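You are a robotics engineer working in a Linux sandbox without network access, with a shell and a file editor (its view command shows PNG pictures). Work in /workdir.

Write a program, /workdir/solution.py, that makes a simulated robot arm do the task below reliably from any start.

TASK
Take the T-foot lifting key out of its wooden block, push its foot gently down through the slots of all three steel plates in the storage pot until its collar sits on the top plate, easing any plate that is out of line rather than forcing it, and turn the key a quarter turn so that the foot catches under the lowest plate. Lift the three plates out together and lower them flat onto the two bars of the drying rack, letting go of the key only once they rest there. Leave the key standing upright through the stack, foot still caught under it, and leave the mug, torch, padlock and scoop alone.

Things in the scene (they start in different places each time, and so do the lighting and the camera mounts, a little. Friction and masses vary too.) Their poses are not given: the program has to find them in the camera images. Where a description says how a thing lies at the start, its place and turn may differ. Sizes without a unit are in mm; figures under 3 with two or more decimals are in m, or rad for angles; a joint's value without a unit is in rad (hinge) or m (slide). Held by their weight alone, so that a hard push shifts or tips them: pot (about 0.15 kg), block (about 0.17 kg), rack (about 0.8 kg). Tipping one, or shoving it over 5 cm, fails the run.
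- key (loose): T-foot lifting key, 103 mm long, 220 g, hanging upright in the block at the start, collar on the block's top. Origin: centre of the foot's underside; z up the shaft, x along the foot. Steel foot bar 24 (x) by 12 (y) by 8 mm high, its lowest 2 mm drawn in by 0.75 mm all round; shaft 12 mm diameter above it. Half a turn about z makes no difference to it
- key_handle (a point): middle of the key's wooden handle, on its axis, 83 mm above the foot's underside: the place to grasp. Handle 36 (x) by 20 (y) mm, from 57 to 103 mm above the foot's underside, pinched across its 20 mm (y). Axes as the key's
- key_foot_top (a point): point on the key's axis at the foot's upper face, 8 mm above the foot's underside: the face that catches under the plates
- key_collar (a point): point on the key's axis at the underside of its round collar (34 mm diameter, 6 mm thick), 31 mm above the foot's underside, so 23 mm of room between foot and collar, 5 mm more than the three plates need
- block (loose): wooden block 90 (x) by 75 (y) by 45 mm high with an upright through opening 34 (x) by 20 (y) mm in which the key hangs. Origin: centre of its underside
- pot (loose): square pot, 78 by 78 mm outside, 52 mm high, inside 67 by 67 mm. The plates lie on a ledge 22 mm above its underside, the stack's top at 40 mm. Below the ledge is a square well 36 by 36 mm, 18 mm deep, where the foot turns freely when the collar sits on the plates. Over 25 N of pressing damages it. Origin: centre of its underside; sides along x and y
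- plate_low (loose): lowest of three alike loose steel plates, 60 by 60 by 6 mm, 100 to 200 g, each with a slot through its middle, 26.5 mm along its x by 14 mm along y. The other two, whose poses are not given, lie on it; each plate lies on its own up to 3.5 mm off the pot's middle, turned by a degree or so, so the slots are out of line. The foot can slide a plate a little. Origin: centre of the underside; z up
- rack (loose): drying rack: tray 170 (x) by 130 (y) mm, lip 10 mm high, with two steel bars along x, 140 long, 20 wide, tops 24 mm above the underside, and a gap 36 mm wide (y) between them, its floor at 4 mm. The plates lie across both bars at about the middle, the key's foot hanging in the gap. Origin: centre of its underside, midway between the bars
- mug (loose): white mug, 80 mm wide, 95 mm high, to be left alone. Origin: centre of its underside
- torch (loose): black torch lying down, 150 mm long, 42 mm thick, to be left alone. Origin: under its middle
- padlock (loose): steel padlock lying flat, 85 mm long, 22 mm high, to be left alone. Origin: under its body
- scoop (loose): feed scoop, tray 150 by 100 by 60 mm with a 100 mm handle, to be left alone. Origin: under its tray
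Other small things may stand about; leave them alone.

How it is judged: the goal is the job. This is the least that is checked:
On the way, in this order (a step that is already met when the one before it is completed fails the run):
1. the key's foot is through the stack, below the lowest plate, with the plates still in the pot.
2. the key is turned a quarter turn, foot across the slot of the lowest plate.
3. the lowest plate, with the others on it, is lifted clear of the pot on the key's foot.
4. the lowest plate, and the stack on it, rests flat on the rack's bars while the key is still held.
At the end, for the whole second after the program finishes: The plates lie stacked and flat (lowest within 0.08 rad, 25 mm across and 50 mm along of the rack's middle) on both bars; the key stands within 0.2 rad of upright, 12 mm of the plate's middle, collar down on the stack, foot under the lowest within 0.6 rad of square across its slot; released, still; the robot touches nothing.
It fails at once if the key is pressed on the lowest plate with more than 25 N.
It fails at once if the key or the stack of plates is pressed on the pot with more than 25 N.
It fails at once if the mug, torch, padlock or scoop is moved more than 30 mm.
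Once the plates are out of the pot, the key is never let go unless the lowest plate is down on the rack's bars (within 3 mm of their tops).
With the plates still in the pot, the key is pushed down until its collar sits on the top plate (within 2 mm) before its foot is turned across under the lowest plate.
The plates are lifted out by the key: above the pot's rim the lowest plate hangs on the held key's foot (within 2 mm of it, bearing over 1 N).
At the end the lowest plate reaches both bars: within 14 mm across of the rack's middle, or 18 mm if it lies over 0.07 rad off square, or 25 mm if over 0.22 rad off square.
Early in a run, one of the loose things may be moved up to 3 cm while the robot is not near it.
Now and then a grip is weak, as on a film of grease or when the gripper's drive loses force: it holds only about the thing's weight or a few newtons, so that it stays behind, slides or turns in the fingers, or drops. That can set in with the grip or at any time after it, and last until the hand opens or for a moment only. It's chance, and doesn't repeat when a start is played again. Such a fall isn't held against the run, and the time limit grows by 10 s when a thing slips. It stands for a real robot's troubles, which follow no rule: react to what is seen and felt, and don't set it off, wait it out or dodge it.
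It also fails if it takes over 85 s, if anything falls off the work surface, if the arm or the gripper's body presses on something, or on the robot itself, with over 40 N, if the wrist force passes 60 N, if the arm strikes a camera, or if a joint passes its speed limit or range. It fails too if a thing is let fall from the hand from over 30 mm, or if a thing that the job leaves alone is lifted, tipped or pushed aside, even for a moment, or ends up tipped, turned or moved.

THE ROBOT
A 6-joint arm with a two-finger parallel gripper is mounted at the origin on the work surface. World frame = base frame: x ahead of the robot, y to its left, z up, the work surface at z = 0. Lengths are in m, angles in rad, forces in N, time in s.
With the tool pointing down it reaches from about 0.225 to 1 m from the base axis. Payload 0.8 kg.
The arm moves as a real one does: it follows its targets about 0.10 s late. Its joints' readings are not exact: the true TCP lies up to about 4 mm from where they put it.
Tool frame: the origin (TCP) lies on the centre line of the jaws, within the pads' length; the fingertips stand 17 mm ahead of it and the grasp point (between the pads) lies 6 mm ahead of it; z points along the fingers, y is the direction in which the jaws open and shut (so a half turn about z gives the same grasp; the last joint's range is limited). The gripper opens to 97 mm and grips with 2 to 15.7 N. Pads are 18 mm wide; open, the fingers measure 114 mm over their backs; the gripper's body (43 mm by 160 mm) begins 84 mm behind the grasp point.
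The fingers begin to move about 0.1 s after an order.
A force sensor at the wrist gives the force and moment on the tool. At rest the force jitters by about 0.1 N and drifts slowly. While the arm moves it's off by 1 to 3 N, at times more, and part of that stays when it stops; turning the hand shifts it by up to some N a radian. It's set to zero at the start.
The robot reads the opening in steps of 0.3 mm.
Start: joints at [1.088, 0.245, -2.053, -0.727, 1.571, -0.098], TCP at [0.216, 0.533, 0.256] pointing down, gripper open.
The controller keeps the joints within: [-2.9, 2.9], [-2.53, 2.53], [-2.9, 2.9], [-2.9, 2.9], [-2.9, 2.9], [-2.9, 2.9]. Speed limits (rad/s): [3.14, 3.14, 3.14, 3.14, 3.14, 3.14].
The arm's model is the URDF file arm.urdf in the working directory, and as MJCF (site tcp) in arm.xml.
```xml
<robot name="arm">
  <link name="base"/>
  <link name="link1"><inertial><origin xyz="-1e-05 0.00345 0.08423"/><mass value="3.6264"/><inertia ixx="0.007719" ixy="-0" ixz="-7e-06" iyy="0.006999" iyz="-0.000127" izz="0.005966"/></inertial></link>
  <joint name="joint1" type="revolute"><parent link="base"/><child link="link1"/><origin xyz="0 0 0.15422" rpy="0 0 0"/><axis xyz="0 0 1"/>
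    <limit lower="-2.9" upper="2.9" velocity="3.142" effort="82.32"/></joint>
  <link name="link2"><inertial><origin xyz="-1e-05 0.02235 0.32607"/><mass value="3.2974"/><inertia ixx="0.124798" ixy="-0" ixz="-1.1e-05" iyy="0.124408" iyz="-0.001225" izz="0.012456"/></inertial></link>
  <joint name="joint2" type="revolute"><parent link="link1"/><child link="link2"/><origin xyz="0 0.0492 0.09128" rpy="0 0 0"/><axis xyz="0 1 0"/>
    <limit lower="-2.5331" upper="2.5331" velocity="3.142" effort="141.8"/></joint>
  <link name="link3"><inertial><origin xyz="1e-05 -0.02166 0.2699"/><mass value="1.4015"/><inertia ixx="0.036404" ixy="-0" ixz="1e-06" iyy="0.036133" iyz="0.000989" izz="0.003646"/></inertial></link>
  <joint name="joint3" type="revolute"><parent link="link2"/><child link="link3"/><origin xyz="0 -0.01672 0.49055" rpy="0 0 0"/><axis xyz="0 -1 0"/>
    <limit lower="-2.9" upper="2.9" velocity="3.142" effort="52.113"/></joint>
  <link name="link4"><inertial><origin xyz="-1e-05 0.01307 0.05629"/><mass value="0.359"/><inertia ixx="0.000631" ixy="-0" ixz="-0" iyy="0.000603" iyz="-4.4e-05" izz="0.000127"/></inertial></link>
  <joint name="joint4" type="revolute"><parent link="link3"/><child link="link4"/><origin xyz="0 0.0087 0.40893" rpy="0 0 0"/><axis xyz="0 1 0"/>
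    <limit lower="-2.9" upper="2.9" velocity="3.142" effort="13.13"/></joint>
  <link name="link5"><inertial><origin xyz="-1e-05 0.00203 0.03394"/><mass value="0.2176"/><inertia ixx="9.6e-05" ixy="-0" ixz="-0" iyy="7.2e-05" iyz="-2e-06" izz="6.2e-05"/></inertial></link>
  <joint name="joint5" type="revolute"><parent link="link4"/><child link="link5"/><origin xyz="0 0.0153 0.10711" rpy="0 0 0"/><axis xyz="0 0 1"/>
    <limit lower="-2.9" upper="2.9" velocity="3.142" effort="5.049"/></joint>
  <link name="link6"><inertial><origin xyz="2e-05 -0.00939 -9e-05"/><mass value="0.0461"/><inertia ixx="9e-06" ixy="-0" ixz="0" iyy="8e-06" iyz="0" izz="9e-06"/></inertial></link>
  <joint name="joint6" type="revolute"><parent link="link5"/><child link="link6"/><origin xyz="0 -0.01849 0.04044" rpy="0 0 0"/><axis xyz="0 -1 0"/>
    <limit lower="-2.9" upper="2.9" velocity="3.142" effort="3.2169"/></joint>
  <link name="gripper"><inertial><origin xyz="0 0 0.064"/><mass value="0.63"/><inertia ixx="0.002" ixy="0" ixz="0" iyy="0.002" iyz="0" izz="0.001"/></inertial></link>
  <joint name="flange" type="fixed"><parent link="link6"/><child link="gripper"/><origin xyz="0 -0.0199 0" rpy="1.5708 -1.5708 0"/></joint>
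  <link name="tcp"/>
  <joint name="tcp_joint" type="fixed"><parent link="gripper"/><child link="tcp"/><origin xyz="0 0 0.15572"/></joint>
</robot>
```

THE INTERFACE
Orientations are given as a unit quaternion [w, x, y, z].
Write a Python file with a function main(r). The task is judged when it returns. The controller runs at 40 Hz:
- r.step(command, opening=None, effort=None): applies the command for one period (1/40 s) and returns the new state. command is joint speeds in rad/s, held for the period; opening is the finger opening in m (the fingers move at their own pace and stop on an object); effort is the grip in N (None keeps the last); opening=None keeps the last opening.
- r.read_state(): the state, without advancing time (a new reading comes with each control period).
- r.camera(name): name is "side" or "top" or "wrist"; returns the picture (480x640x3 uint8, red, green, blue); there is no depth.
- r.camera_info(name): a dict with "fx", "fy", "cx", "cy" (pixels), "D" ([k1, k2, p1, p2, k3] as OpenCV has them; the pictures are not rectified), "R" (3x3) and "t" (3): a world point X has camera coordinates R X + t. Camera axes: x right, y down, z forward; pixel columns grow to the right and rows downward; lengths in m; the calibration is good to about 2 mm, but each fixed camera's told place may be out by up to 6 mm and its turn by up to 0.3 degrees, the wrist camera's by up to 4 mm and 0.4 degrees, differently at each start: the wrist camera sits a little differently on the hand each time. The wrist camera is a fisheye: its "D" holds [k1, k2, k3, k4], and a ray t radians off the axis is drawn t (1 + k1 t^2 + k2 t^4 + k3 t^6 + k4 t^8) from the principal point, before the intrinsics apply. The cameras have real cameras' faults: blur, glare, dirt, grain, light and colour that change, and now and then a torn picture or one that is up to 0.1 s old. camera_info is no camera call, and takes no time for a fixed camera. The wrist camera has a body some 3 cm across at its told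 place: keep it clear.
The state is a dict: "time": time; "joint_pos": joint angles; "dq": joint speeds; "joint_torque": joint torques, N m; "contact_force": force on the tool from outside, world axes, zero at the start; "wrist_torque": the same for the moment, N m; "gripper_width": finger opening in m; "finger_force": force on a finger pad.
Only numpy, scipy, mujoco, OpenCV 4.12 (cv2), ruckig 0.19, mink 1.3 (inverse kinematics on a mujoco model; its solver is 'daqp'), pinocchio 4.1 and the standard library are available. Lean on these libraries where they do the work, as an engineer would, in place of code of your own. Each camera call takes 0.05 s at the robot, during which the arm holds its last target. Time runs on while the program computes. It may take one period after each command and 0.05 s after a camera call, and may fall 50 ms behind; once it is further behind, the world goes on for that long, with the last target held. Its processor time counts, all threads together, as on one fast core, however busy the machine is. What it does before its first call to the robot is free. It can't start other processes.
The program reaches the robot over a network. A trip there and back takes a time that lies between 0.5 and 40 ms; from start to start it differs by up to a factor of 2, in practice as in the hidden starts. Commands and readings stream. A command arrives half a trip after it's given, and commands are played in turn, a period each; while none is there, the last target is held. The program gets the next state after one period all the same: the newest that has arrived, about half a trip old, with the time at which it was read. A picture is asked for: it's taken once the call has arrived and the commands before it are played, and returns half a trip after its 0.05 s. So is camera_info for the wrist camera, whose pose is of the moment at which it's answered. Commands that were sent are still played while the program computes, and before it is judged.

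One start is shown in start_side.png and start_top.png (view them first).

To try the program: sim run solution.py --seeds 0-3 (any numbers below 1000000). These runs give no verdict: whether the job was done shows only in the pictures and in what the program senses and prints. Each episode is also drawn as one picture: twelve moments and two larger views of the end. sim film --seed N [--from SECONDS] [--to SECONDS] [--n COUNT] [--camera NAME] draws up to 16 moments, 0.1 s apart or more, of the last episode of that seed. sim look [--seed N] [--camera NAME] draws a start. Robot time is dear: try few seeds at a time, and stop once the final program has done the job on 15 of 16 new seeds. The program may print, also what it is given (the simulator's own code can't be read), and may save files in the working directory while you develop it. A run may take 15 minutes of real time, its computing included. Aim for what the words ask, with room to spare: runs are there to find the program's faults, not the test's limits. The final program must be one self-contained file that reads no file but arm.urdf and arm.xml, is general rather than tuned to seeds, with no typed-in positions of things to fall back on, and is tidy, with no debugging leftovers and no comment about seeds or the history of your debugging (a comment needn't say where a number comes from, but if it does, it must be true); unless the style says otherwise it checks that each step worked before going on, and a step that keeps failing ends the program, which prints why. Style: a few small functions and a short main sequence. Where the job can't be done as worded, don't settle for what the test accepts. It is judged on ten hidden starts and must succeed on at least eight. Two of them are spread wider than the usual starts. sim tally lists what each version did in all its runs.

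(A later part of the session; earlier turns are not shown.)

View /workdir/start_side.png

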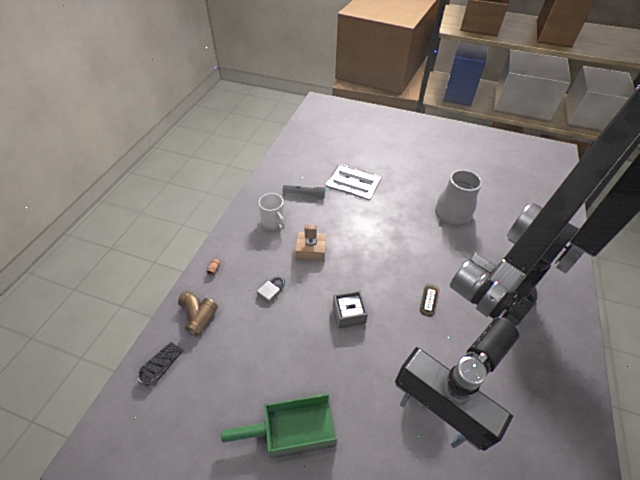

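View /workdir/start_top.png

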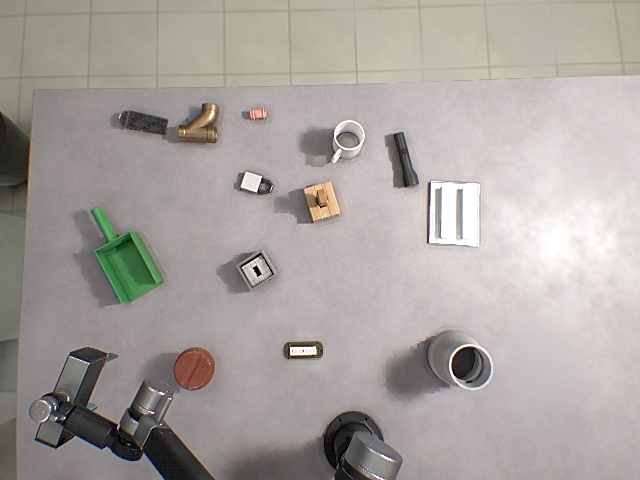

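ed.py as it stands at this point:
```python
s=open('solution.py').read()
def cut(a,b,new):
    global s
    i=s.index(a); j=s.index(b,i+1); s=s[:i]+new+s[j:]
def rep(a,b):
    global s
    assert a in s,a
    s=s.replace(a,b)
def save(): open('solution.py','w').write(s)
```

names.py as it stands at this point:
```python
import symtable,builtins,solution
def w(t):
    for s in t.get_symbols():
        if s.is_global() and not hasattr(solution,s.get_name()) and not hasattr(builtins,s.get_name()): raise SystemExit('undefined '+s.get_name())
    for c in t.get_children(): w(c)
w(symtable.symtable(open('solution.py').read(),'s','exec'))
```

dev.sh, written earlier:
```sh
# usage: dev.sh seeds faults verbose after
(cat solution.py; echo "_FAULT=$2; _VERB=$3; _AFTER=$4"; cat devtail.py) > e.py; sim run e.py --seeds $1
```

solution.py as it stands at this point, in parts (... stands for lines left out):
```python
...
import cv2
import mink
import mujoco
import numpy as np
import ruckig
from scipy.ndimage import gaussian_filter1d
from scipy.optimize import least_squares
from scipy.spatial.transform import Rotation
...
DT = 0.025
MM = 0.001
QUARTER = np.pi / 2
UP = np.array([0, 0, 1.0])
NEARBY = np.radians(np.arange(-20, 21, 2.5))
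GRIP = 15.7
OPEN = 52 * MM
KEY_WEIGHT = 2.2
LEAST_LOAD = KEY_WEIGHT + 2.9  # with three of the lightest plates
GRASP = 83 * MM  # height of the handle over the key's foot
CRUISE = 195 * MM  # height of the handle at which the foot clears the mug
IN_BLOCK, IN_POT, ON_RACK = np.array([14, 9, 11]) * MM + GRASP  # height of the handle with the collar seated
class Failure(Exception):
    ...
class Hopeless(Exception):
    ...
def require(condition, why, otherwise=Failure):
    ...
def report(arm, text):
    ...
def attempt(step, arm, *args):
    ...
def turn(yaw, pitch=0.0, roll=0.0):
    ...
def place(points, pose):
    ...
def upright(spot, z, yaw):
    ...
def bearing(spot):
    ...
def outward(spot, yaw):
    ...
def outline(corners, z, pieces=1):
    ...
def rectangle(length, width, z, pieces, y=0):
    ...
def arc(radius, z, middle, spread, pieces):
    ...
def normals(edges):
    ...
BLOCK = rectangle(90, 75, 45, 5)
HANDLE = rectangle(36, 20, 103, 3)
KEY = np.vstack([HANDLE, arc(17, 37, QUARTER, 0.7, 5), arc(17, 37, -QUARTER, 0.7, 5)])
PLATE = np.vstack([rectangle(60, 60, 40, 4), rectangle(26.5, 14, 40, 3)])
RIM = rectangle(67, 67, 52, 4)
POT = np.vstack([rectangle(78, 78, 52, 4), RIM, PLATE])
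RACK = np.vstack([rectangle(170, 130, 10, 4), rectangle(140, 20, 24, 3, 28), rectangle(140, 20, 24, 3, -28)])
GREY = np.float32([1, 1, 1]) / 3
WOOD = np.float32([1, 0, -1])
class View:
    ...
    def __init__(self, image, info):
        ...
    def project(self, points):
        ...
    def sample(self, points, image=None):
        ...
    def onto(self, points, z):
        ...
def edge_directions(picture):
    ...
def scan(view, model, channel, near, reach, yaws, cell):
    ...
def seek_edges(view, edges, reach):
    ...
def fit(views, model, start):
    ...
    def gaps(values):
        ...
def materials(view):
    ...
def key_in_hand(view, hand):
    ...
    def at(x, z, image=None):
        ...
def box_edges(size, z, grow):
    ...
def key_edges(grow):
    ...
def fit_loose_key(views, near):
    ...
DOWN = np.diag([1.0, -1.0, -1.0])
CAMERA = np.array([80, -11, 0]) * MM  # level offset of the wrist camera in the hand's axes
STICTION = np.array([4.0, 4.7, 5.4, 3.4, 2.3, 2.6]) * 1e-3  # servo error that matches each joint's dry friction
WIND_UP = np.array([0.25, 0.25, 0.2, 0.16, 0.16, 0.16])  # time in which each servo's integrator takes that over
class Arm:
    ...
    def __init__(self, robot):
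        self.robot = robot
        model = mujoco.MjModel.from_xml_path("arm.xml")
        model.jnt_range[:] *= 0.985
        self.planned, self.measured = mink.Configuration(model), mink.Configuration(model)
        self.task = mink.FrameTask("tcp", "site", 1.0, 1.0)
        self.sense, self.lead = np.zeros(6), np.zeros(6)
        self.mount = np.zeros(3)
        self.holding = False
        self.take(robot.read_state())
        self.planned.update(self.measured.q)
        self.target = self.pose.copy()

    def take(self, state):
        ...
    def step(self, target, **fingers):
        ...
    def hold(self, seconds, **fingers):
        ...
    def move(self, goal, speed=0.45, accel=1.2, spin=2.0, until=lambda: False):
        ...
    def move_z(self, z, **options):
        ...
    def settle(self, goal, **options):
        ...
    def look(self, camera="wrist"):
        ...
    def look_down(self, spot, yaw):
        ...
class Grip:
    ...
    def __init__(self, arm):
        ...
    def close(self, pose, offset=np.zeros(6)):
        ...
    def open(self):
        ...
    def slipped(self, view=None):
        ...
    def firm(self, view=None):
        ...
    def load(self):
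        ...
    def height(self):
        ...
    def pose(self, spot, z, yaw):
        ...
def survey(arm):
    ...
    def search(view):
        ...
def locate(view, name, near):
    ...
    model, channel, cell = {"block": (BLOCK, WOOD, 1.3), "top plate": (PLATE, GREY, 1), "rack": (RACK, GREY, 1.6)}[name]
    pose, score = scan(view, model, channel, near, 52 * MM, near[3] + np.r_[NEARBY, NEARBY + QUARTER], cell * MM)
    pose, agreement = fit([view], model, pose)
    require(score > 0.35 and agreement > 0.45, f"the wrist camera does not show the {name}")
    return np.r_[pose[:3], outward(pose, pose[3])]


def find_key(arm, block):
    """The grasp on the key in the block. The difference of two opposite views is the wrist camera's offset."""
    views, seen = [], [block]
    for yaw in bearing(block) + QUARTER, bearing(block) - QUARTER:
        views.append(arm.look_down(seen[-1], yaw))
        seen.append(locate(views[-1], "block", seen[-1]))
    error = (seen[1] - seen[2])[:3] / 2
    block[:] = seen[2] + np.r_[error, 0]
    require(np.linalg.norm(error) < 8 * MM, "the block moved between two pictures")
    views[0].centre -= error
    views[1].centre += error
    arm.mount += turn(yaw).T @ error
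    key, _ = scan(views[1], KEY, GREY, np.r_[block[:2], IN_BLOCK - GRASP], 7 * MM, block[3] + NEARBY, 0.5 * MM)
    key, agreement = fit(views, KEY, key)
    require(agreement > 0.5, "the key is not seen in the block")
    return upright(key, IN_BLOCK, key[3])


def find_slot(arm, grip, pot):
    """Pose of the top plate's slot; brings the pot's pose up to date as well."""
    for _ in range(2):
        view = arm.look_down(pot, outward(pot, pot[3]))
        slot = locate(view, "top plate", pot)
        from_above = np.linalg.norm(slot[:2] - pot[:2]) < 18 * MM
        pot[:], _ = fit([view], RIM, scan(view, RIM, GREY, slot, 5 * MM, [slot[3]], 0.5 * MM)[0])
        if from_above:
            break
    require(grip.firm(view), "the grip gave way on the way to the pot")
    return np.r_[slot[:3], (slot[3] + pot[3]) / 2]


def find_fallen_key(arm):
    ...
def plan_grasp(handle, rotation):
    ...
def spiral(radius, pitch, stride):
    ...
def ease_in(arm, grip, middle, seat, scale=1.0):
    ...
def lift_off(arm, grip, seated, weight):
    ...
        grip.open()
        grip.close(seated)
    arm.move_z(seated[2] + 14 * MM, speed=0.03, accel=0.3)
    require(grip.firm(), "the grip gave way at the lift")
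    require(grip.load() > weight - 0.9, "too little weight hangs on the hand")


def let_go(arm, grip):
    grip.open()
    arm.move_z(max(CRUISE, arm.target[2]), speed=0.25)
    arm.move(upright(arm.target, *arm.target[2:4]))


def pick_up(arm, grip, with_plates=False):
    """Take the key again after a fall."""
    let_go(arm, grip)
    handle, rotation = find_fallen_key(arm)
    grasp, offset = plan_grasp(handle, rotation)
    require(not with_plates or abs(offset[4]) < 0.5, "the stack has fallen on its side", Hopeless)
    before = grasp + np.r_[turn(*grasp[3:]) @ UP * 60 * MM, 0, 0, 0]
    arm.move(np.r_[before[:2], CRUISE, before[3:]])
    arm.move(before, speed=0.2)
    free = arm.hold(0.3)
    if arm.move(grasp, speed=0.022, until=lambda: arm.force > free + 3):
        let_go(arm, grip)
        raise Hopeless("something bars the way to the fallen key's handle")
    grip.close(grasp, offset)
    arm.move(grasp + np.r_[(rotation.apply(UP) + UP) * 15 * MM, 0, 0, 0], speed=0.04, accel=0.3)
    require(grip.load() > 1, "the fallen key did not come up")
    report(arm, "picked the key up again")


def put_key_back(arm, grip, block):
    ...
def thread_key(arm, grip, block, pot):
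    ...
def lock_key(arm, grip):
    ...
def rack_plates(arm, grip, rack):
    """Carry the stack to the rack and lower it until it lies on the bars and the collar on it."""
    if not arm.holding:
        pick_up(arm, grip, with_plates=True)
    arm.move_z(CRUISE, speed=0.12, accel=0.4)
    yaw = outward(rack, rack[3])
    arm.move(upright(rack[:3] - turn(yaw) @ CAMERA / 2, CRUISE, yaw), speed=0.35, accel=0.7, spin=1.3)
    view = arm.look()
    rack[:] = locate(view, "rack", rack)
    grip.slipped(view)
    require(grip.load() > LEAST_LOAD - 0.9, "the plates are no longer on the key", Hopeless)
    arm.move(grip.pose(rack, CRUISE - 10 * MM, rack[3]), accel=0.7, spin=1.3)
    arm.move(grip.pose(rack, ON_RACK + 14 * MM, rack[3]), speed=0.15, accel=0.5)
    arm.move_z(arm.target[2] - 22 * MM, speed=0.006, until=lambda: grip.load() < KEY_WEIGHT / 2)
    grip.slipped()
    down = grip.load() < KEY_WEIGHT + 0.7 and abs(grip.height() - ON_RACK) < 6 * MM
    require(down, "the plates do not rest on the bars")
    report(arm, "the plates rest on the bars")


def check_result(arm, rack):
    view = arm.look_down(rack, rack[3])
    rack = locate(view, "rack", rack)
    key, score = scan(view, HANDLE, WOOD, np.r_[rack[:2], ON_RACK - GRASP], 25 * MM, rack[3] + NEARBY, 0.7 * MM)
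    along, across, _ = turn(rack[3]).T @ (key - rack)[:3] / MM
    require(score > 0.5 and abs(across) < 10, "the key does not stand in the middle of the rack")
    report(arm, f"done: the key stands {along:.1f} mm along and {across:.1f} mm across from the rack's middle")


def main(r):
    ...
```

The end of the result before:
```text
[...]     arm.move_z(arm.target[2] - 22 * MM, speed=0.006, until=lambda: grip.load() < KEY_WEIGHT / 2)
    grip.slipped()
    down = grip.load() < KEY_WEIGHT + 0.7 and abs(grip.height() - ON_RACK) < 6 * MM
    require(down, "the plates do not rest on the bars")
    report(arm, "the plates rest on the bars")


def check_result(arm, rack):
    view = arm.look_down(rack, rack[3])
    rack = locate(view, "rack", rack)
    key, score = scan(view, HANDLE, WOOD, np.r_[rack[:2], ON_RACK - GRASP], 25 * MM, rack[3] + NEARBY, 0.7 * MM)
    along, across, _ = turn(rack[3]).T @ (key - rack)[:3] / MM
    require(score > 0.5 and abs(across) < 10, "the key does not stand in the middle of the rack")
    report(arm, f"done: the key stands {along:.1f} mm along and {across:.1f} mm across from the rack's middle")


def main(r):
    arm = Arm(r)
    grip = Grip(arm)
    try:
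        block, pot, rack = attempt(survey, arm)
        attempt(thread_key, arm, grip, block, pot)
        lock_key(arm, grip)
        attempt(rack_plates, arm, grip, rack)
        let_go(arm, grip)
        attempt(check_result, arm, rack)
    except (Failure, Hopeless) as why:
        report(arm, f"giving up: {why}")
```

```bash
cd /workdir; cat > ed1.py <<'E'
from ed import *
cut('def find_key','def find_slot','''def find_key(arm, block):
    """The grasp on the key in the block. The first time, two opposite views also give the wrist camera's offset."""
    views, seen = [], [block]
    for side in [0] if arm.mount.any() else [QUARTER, -QUARTER]:
        views.append(arm.look_down(seen[-1], bearing(block) + side))
        seen.append(locate(views[-1], "block", seen[-1]))
    error = (seen[1] - seen[-1])[:3] / 2
    block[:] = seen[-1] + np.r_[error, 0]
    require(np.linalg.norm(error) < 8 * MM, "the block moved between two pictures")
    views[0].centre -= error
    views[-1].centre += error
    arm.mount += turn(arm.pose[3]).T @ error
    key, _ = scan(views[-1], KEY, GREY, np.r_[block[:2], IN_BLOCK - GRASP], 7 * MM, block[3] + NEARBY, 0.5 * MM)
    key, agreement = fit(views, KEY, key)
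    require(agreement > 0.4, "the key is not seen in the block")
    return upright(key, IN_BLOCK, key[3])


''')
rep('''    grasp, offset = plan_grasp(handle, rotation)
''','''    empty_pointing_down = arm.hold(0.2)
    grasp, offset = plan_grasp(handle, rotation)
''')
rep('''    require(grip.load() > 1, "the fallen key did not come up")
''','''    arm.holding = grip.load() > KEY_WEIGHT / 2
    require(arm.holding, "the fallen key did not come up")
    grip.empty = empty_pointing_down
''')
rep("arm.move(upright(rack[:3] - turn(yaw)","arm.move(grip.pose(rack[:3] - turn(yaw)")
rep('''def let_go(arm, grip):
''','''def let_go(arm, grip):
    """Open the fingers, rise clear of everything and point the hand down."""
''')
rep('''def check_result(arm, rack):
''','''def check_result(arm, rack):
    """See from above that the released key stands over the gap between the bars."""
''')
rep("        self.mount = np.zeros(3)\n","        self.mount = np.zeros(3)  # correction to the wrist camera's told place, in the hand's axes\n")
save()
E
python3 ed1.py; sh dev.sh 17 "[('rack_plates',1.6,.3)]" 0 0;  sh dev.sh 21 "[('rack_plates',.4,.3)]" 1 0
```

```text
seed 17: ran (61.23 s, 2.44 s of it while the program computed)
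  peaks (forces smoothed over 0.04 s; joint_speed as a share of its limit): {'wrist_N': 7.15, 'joint_speed': 0.73}
  printed:
     27.9 s  the collar sits on the plates
     31.4 s  key and plates hang on the hand with 6.2 N
       injected rack_plates 1.6 0.3 [463.7   24.34 199.15 484.37  -9.48  -5.91]
     33.6 s  the key slipped out of the fingers; trying again
           [40.6] fit_loose_key [419.64  58.24  66.41] [-122.63    1.06   39.94]
     49.0 s  picked the key up again
     56.2 s  the plates rest on the bars
     59.7 s  done: the key stands 1.5 mm along and 1.3 mm across from the rack's middle
    log data/r8318.pk
seed 17 drawn, picture: /workdir/pics/film_40_17.png
1 run
seed 21: ran (56.65 s, 2.44 s of it while the program computed)
  peaks (forces smoothed over 0.04 s; joint_speed as a share of its limit): {'wrist_N': 7.25, 'joint_speed': 0.69}
  printed:
           [0.5] scan [595.  147.5   0.  -30. ] 0.87
           [0.5] scan [ 517.5 -115.     0.   -35. ] 0.76
           [0.5] scan [422.5 107.5   0.   10. ] 0.64
           [3.8] scan [593.7 139.7   0.  -30. ] 0.91
           [3.8] fit [593.99 139.9    0.   -29.31] 0.75
           [6.5] scan [590.09 138.6    0.   -29.31] 0.92
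           [6.5] fit [589.56 138.66   0.   -29.27] 0.8
           [6.5] scan [592.28 140.28  14.   -31.77] 0.42
           [6.5] fit [591.72 140.28  14.   -30.42] 0.93
           [9.6] key_in_hand -3.2500000000000004
           [10.8] key_in_hand -3.2500000000000004
           [13.1] scan [ 513.5 -123.     0.   -37.5] 0.9
           [13.1] fit [ 513.86 -122.68    0.    -38.  ] 1.0
           [13.1] scan [ 513.36 -123.68    0.    -38.  ] 0.88
           [13.1] fit [ 513.16 -123.44    0.    -37.87] 1.0
           [13.1] key_in_hand -3.0
           [24.9] key_in_hand -3.2500000000000004
     24.9 s  the collar sits on the plates
           [27.3] key_in_hand -3.0
           [28.5] key_in_hand -3.0
     28.5 s  key and plates hang on the hand with 6.7 N
       injected rack_plates 0.4 0.3 [ 516.02 -122.55  162.75  908.67   -3.59  -10.61]
     29.5 s  the key slipped out of the fingers; trying again
           [37.0] fit_loose_key [ 512.58 -124.57   90.6 ] [45.35  0.17  0.75]
           [43.9] key_in_hand -1.0
     44.9 s  picked the key up again
           [47.7] scan [438.5  75.5   0.   10. ] 0.58
           [47.7] fit [438.18  76.03   0.     9.16] 0.9
           [47.7] key_in_hand -0.75
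           [52.8] key_in_hand -1.0
     52.8 s  the plates rest on the bars
           [55.2] scan [438.18  76.03   0.     9.16] 0.57
           [55.2] fit [438.4   75.86   0.     9.31] 0.9
           [55.2] scan [439.8   76.56  11.     9.31] 0.83
     55.2 s  done: the key stands 1.5 mm along and 0.5 mm across from the rack's middle
    log data/r6593.pk
seed 21 drawn, picture: /workdir/pics/film_41_21.png
1 run
```

View /workdir/pics/film_40_17.png

```bash
cd /workdir; sed -n '1,/^class Grip/p' solution.py; awk 'length>120' solution.py
```

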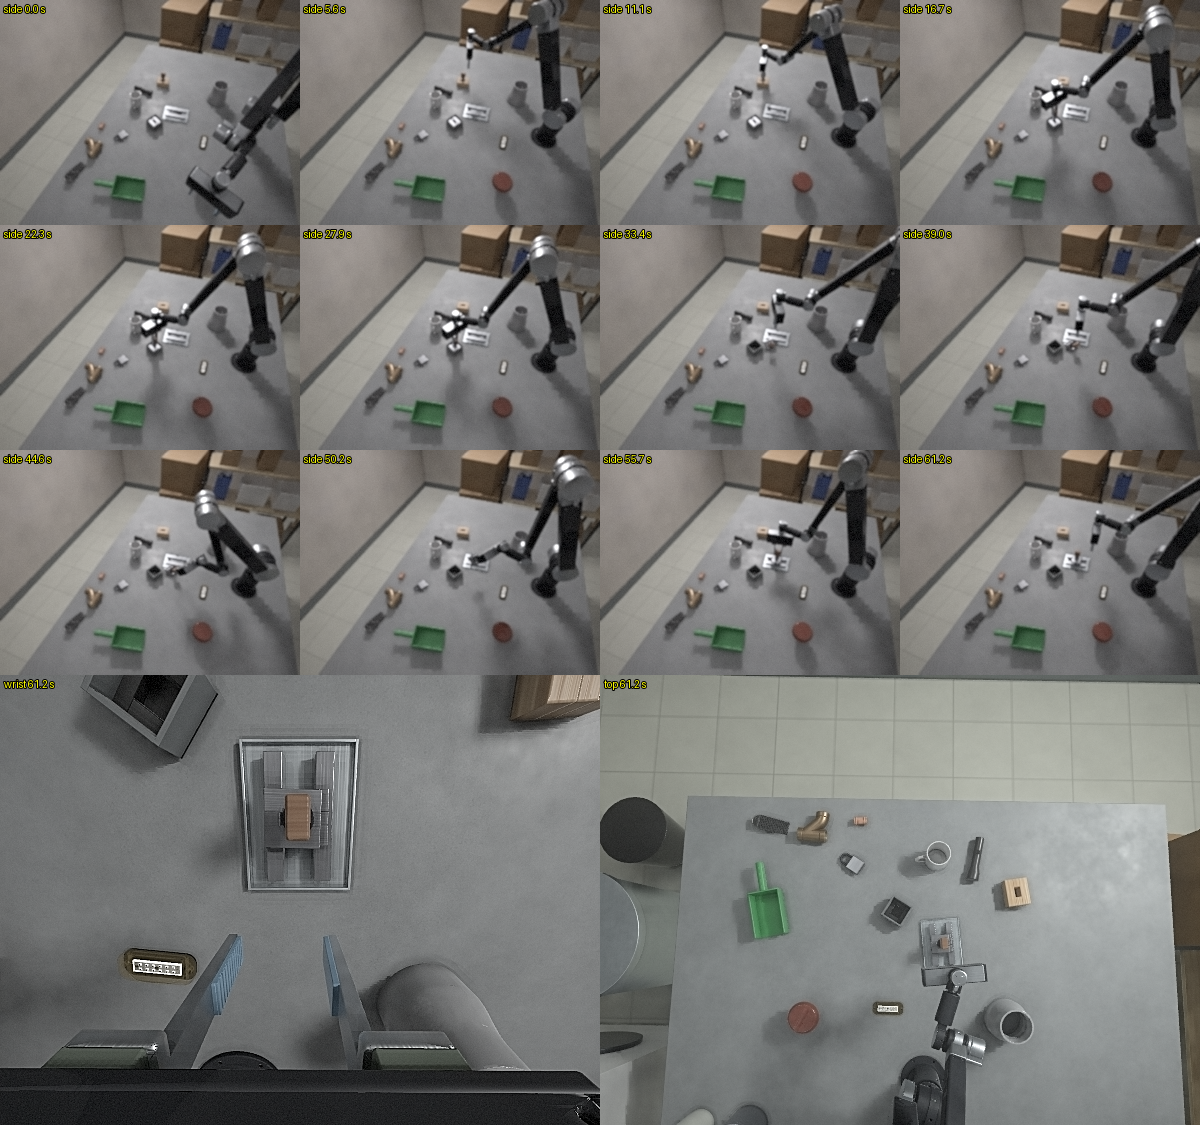

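```text
"""Thread the T-foot key through three plates in a pot, lift them out on it and lay them on the rack."""

import cv2
import mink
import mujoco
import numpy as np
import ruckig
from scipy.ndimage import gaussian_filter1d
from scipy.optimize import least_squares
from scipy.spatial.transform import Rotation

cv2.setNumThreads(1)

DT = 0.025
MM = 0.001
QUARTER = np.pi / 2
UP = np.array([0, 0, 1.0])
NEARBY = np.radians(np.arange(-20, 21, 2.5))

GRIP = 15.7
OPEN = 52 * MM
KEY_WEIGHT = 2.2
LEAST_LOAD = KEY_WEIGHT + 2.9  # with three of the lightest plates
GRASP = 83 * MM  # height of the handle over the key's foot
CRUISE = 195 * MM  # height of the handle at which the foot clears the mug
IN_BLOCK, IN_POT, ON_RACK = np.array([14, 9, 11]) * MM + GRASP  # height of the handle with the collar seated


class Failure(Exception):
    """A step did not work."""


class Hopeless(Exception):
    """A step did not work, and trying again would only knock things about."""


def require(condition, why, otherwise=Failure):
    if not condition:
        raise otherwise(why)


def report(arm, text):
    print(f"{arm.state['time']:5.1f} s  {text}")


def attempt(step, arm, *args):
    """Give a step four tries; the last failure is passed on."""
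    for _ in range(3):
        try:
            return step(arm, *args)
        except Failure as why:
            report(arm, f"{why}; trying again")
    return step(arm, *args)


# ---------------------------------------------------------------- geometry


def turn(yaw, pitch=0.0, roll=0.0):
    return Rotation.from_euler("ZYX", [yaw, pitch, roll]).as_matrix()


def place(points, pose):
    """Points of a body in the world; a pose is x, y, z, yaw and perhaps pitch and roll."""
    return np.asarray(points) @ turn(*pose[3:]).T + pose[:3]


def upright(spot, z, yaw):
    return np.array([spot[0], spot[1], z, yaw, 0.0, 0.0])


def bearing(spot):
    return np.arctan2(spot[1], spot[0])


def outward(spot, yaw):
    """Of a yaw and its opposite, the one that points away from the robot."""
    return bearing(spot) + (yaw - bearing(spot) + QUARTER) % np.pi - QUARTER


def outline(corners, z, pieces=1):
    """Edge pieces (n, 2, 3) in m along an anticlockwise chain of corners given in mm."""
    chain = np.c_[corners, np.full(len(corners), z)] * MM
    cuts = np.linspace(chain[:-1], chain[1:], pieces + 1, axis=1)
    return np.stack([cuts[:, :-1], cuts[:, 1:]], 2).reshape(-1, 2, 3)


def rectangle(length, width, z, pieces, y=0):
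    signs = np.array([[1, -1], [1, 1], [-1, 1], [-1, -1], [1, -1]])
    return outline(signs * [length / 2, width / 2] + [0, y], z, pieces)


def arc(radius, z, middle, spread, pieces):
    angles = middle + np.linspace(-spread, spread, pieces + 1)
    return outline(radius * np.c_[np.cos(angles), np.sin(angles)], z)


def normals(edges):
    """Outward level normals of edge pieces."""
    out = np.cross(edges[:, 1] - edges[:, 0], UP)
    return out / np.linalg.norm(out, axis=1, keepdims=True)


BLOCK = rectangle(90, 75, 45, 5)
HANDLE = rectangle(36, 20, 103, 3)
KEY = np.vstack([HANDLE, arc(17, 37, QUARTER, 0.7, 5), arc(17, 37, -QUARTER, 0.7, 5)])
PLATE = np.vstack([rectangle(60, 60, 40, 4), rectangle(26.5, 14, 40, 3)])
RIM = rectangle(67, 67, 52, 4)
POT = np.vstack([rectangle(78, 78, 52, 4), RIM, PLATE])
RACK = np.vstack([rectangle(170, 130, 10, 4), rectangle(140, 20, 24, 3, 28), rectangle(140, 20, 24, 3, -28)])


# ---------------------------------------------------------------- vision

GREY = np.float32([1, 1, 1]) / 3
WOOD = np.float32([1, 0, -1])


class View:
    """A picture with the geometry of the camera that took it."""

    def __init__(self, image, info):
        self.image = np.float32(image)
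        self.K = np.array([[info["fx"], 0, info["cx"]], [0, info["fy"], info["cy"]], [0, 0, 1]])
        self.D = np.array(info["D"], float)
        self.R = np.array(info["R"], float)
        self.centre = -self.R.T @ info["t"]

    def project(self, points):
        local = (np.reshape(points, (-1, 1, 3)) - self.centre) @ self.R.T
        if len(self.D) == 4:
            pixels = cv2.fisheye.distortPoints(local[..., :2] / local[..., 2:], self.K, self.D)
        else:
            pixels = cv2.projectPoints(local, np.zeros(3), np.zeros(3), self.K, self.D)[0]
        return pixels.reshape(*np.shape(points)[:-1], 2)

    def sample(self, points, image=None):
        """Colours at a two-dimensional array of world points."""
        pixels = np.float32(self.project(points))
        return cv2.remap(self.image if image is None else image, pixels, None, cv2.INTER_CUBIC, borderMode=cv2.BORDER_REPLICATE)

    def onto(self, points, z):
        """Where the lines of sight through points meet the height z."""
        rays = points - self.centre
        return self.centre + rays * ((z - self.centre[2]) / rays[..., 2])[..., None]


def edge_directions(picture):
    """Doubled edge angle at each pixel, as a vector that is near unit length on any clear edge."""
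    gx, gy = np.gradient(cv2.GaussianBlur(picture, (0, 0), 0.8))
    power = gx * gx + gy * gy
    return np.dstack([gx * gx - gy * gy, 2 * gx * gy]) / (power + 9 * np.median(power) + 4)[..., None]


def scan(view, model, channel, near, reach, yaws, cell):
    """Best match of a model's edges within reach of a place: pose and a score up to 1."""
    height = near[2] + model[..., 2].mean()
    half = int(np.linalg.norm(model[..., :2], axis=2).max() / cell * 1.1) + 4
    xs, ys = (c + cell * np.arange(-n, n + 1) for c, n in zip(near, np.int32(np.ones(2) * reach / cell) + half))
    grid = np.stack(np.broadcast_arrays(xs[:, None], ys, height), -1)
    field = np.float32(edge_directions(view.sample(grid) @ channel))
    counts = np.int32(np.linalg.norm(model[:, 1] - model[:, 0], axis=1) / cell) + 2
    points = np.vstack([np.linspace(*edge, n) for edge, n in zip(model, counts)])
    angles = np.repeat(np.arctan2(*normals(model).T[1::-1]), counts)
    best = (None, -1)
    for yaw in yaws:
        flat = view.onto(place(points, np.r_[near[:3], yaw]), height)[:, :2] - near[:2]
        template = np.zeros((2 * half + 1, 2 * half + 1, 2), np.float32)
        doubled = 2 * (angles + yaw)
        np.add.at(template, tuple(np.int32(np.round(flat / cell)).T + half), np.c_[np.cos(doubled), np.sin(doubled)])
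        _, score, _, (j, i) = cv2.minMaxLoc(cv2.matchTemplate(field, template / len(points), cv2.TM_CCORR))
        if score > best[1]:
            best = (np.array([xs[i + half], ys[j + half], near[2], yaw]), score)
    return best


def seek_edges(view, edges, reach):
    """For each edge piece, the point of the clearest step in colour across it, and a weight."""
    offsets = np.linspace(-1.5 * reach, 1.5 * reach, 61)
    along = np.linspace(edges[:, 0], edges[:, 1], 12, axis=1)[:, 1:-1]
    across = normals(edges)
    points = along[:, :, None] + offsets[:, None] * across[:, None, None]
    profiles = view.sample(points.reshape(-1, len(offsets), 3)).reshape(points.shape).mean(1)
    spacing = (offsets[1] - offsets[0]) / MM
    slope = np.linalg.norm(gaussian_filter1d(profiles, 0.3 / spacing, axis=1, order=1), axis=2) / spacing
    slope *= np.exp(-0.5 * (offsets / reach) ** 2)
    strength = slope.max(1)
    return edges.mean(1) + offsets[slope.argmax(1), None] * across, strength / (strength + 15)


def fit(views, model, start):
    """Refine x, y and yaw of a pose on the model's edges: the pose, and the share of edges that agree."""
    pose, free = np.array(start, float), [0, 1, 3]

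    def gaps(values):
        pose[free] = values
        edges = place(model, pose)
        middles = edges.mean(1)
        seen = np.array([view.onto(spots, middles[:, 2]) for view, spots in zip(views, points)])
        return ((seen - middles) * normals(edges)).sum(2) / MM

    for reach in (3, 1.5, 1):
        points, weights = map(np.array, zip(*(seek_edges(view, place(model, pose), reach * MM) for view in views)))
        pose[free] = least_squares(lambda values: np.ravel(gaps(values) * weights), pose[free],
                                   loss="cauchy", f_scale=0.2 * reach, x_scale="jac", max_nfev=12).x
    return pose, np.mean((np.abs(gaps(pose[free])) < 0.7) & (weights > 0.2))


def materials(view):
    """How much each pixel looks like wood, like the handle's redder wood, and like the key's dark steel."""
    colour = cv2.GaussianBlur(view.image / np.median(view.image[::4, ::4], (0, 1)), (0, 0), 0.7)
    wood = np.clip((colour @ WOOD / (colour @ GREY + 0.2) - 0.06) / 0.3, 0, 1)
    smooth = cv2.GaussianBlur(colour, (0, 0), 1.2)
    redness = (smooth[..., 0] - smooth[..., 1]) / np.maximum(smooth @ WOOD, 0.03)
    return wood, wood * np.clip((redness - 0.49) / 0.07, 0, 1), (1 - wood) * np.clip((1 - colour @ GREY) / 0.7, 0, 1)


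def key_in_hand(view, hand):
    """How far up the fingers the key sits, from the two ends of the handle's outline and the wood between."""
    slides, wood = np.arange(-45, 28, 0.25) * MM, materials(view)[0]

    def at(x, z, image=None):
        probes = np.array([[x, y, z] for y in range(-6, 7, 2)]) * MM + (slides - GRASP)[:, None, None] * UP
        return view.sample(place(probes, hand), image).mean(1)

    score = 0.3 * (at(14, 57, wood) - at(21, 57, wood) + at(18, 80, wood) + at(-14, 103, wood) - at(-21, 103, wood))
    for step in at(17, 57.4) - at(18.4, 57.4), at(-16.8, 102.5) - at(-18.2, 102.5):
        contrast = np.sqrt(np.maximum(step @ WOOD, 0) * np.linalg.norm(step, axis=1))
        score += contrast / (contrast + 8)
    return slides[gaussian_filter1d(score, 3).argmax()]


def box_edges(size, z, grow):
    """Points along the twelve edges of a box whose faces are moved out by `grow`."""
    lattice = np.stack(np.meshgrid(*[[-1, -0.7, 0, 0.7, 1]] * 3), -1).reshape(-1, 3)
    lattice = lattice[(np.abs(lattice) == 1).sum(1) == 2]
    return lattice * size / 2 + np.trunc(lattice) * grow + [0, 0, z]


def key_edges(grow):
    """Points on the edges of the handle, and of collar, shaft and foot, from the handle's middle."""
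    rings = [arc(radius + grow, z, 0, np.pi, 10)[:, 0] / MM for radius, z in ((17, 31 - grow), (17, 37 + grow), (6, 47))]
    steel = np.vstack([*rings, box_edges([24, 12, 8], 4, grow)[::2]])
    return [part * MM - [0, 0, GRASP] for part in (box_edges([35.4, 19.4, 45.4], 80, grow), steel)]


def fit_loose_key(views, near):
    """Place of the handle and rotation of a key in any attitude, by a narrowing random search on its outline."""
    images, random = [materials(view)[1:] for view in views], np.random.default_rng(0)
    grid = np.r_[near[:2], 0] + np.stack(np.mgrid[-50:50:2, -50:50:2, -60:190:2], -1).reshape(2500, -1, 3) * MM
    hull = np.prod([view.sample(grid, handle) for view, (handle, _) in zip(views, images)], 0) ** 2
    require(hull.sum() > 500, "the key's handle is not to be seen")
    places = np.average(grid, (0, 1), hull) + random.normal(size=(5000, 3)) * [MM, MM, 5 * MM]
    rotations = Rotation.random(len(places), random)
    places += rotations.apply([0, 0, 3 * MM])
    for spread in np.geomspace(1, 0.08, 14):
        score, margin = 0, 0.6 + 2 * spread
        for sign, weight in (-1, 1.3), (1, -1):
            for part, points in enumerate(key_edges(sign * margin)):
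                points = points @ rotations.inv().as_matrix() + places[:, None]
                for view, image in zip(views, images):
                    score = score + weight / (1 + part) * view.sample(points, image[part]).mean(1)
        score += 60 * np.minimum(points[..., 2].min(1) + margin * MM, 0)  # the steel cannot be under the table
        best = np.argsort(-score)[np.arange(700) % int(70 * spread)]
        found = places[best[0]], rotations[best[0]]
        places = places[best] + random.normal(size=(700, 3)) * spread * [1.5 * MM, 1.5 * MM, 4 * MM]
        rotations = Rotation.from_rotvec(random.normal(size=(700, 3)) * spread * 0.14) * rotations[best]
    require(score.max() > 1.25, "what lies there does not look like the key")
    return found


# ---------------------------------------------------------------- the arm

DOWN = np.diag([1.0, -1.0, -1.0])
CAMERA = np.array([80, -11, 0]) * MM  # level offset of the wrist camera in the hand's axes
STICTION = np.array([4.0, 4.7, 5.4, 3.4, 2.3, 2.6]) * 1e-3  # servo error that matches each joint's dry friction
WIND_UP = np.array([0.25, 0.25, 0.2, 0.16, 0.16, 0.16])  # time in which each servo's integrator takes that over


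class Arm:
    """Moves the hand in poses (x, y, z, yaw, pitch, roll); with zero angles it points down."""

    def __init__(self, robot):
        self.robot = robot
        model = mujoco.MjModel.from_xml_path("arm.xml")
        model.jnt_range[:] *= 0.985
        self.planned, self.measured = mink.Configuration(model), mink.Configuration(model)
        self.task = mink.FrameTask("tcp", "site", 1.0, 1.0)
        self.sense, self.lead = np.zeros(6), np.zeros(6)
        self.mount = np.zeros(3)  # correction to the wrist camera's told place, in the hand's axes
        self.holding = False
        self.take(robot.read_state())
        self.planned.update(self.measured.q)
        self.target = self.pose.copy()

    def take(self, state):
        self.state = state
        self.force = state["contact_force"][2]
        self.measured.update(np.array(state["joint_pos"]))
        tool = self.measured.get_transform_frame_to_world("tcp", "site").as_matrix()
        self.pose = np.r_[tool[:3, 3], Rotation.from_matrix(tool[:3, :3] @ DOWN).as_euler("ZYX")]

    def step(self, target, **fingers):
        """One period towards a pose. A joint that reverses gets a fading lead to break its friction."""
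        self.target = np.array(target, float)
        rotation = mink.SO3.from_matrix(turn(*target[3:]) @ DOWN)
        self.task.set_target(mink.SE3.from_rotation_and_translation(rotation, self.target[:3]))
        speeds = mink.solve_ik(self.planned, [self.task], DT, "daqp", damping=1e-9)
        speeds /= max(1, np.abs(speeds).max() / 2.3)
        self.planned.integrate_inplace(speeds, DT)
        sense = np.clip(self.sense + speeds * DT / 1.5e-4, -1, 1)
        lead = self.lead * np.exp(-DT / WIND_UP) + (sense - self.sense) * STICTION
        self.take(self.robot.step(speeds + (lead - self.lead) / DT, **fingers))
        self.sense, self.lead = sense, lead
        if self.holding and self.state["gripper_width"] < 14 * MM:
            self.holding = False
            raise Failure("the key slipped out of the fingers")

    def hold(self, seconds, **fingers):
        """Stand still; returns the upward force on the hand at the end."""
        forces = []
        for _ in range(round(seconds / DT)):
            self.step(self.target, **fingers)
            forces.append(self.force)
        return np.mean(forces[-6:])

    def move(self, goal, speed=0.45, accel=1.2, spin=2.0, until=lambda: False):
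        """Straight move; stops early and returns True once `until` holds."""
        ask = ruckig.InputParameter(6)
        ask.current_position, ask.target_position = self.target, goal
        ask.max_velocity = [speed] * 3 + [spin] * 3
        ask.max_acceleration = [accel] * 3 + [3 * spin] * 3
        ask.max_jerk = [8 * accel] * 3 + [20 * spin] * 3
        ask.synchronization = ruckig.Synchronization.Phase
        path = ruckig.Trajectory(6)
        ruckig.Ruckig(6).calculate(ask, path)
        for t in np.arange(DT, path.duration + DT, DT):
            self.step(path.at_time(min(t, path.duration))[0])
            if until():
                return True
        return False

    def move_z(self, z, **options):
        return self.move(np.r_[self.target[:2], z, self.target[3:]], **options)

    def settle(self, goal, **options):
        """Move, then take out what is left of the position error."""
        self.move(goal, **options)
        self.hold(0.35)
        require(np.linalg.norm(goal[:3] - self.pose[:3]) < 6 * MM, "the hand does not reach its place")
        self.move(np.r_[2 * goal[:3] - self.pose[:3], goal[3:]])

    def look(self, camera="wrist"):
        """The median of three pictures, which removes grain and a torn frame."""
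        self.hold(0.3)
        image = np.median([self.robot.camera(camera) for _ in range(3)], 0)
        view = View(image, self.robot.camera_info(camera))
        self.hold(DT)
        if camera == "wrist":
            view.centre += turn(*self.pose[3:]) @ self.mount
        return view

    def look_down(self, spot, yaw):
        """A wrist picture from straight above a spot."""
        self.move(upright(spot[:3] - turn(yaw) @ CAMERA, CRUISE, yaw))
        return self.look()


class Grip:
        return cv2.remap(self.image if image is None else image, pixels, None, cv2.INTER_CUBIC, borderMode=cv2.BORDER_REPLICATE)
    rings = [arc(radius + grow, z, 0, np.pi, 10)[:, 0] / MM for radius, z in ((17, 31 - grow), (17, 37 + grow), (6, 47))]
```

```bash
cd /workdir; cat > ed1.py <<'E'
from ed import *
cut('        """Colours at a two','    def onto','''        """Values of the picture, or of an image made from it, at a two-dimensional array of world points."""
        image = self.image if image is None else image
        pixels = np.float32(self.project(points))
        return cv2.remap(image, pixels, None, cv2.INTER_CUBIC, borderMode=cv2.BORDER_REPLICATE)

''')
rep("    rings = [arc(radius + grow, z, 0, np.pi, 10)[:, 0] / MM for radius, z in ((17, 31 - grow), (17, 37 + grow), (6, 47))]","    circles = (17, 31 - grow), (17, 37 + grow), (6, 47)\n    rings = [arc(radius + grow, z, 0, np.pi, 10)[:, 0] / MM for radius, z in circles]")
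rep("which removes grain and a torn frame","which lessens grain and drops a torn frame")
save()
E
python3 ed1.py; python3 names.py; cat > t11.py <<'E'
from solution import *
A=Arm.__new__(Arm); rg=np.random.default_rng(1); bad=0
def st(t): A.target=np.array(t)
A.step=st; A.target=np.r_[.5,0,.2,0,0,0]
for k in range(40000):
    g=np.clip(A.target+rg.normal(size=6)*10.**rg.choice([-17,-16,-15,-12,-9,-6,-4,-3,-2,-1],6)*(rg.random(6)<.6),-2,2)
    try: A.move(g,speed=rg.choice([.05,.15,.45]),accel=rg.choice([.3,1.2])); assert np.abs(A.target-g).max()<1e-6
    except Exception as e: bad+=1; last=e
print(bad, bad and last)
E
python3 t11.py
```

```text
0 0
```

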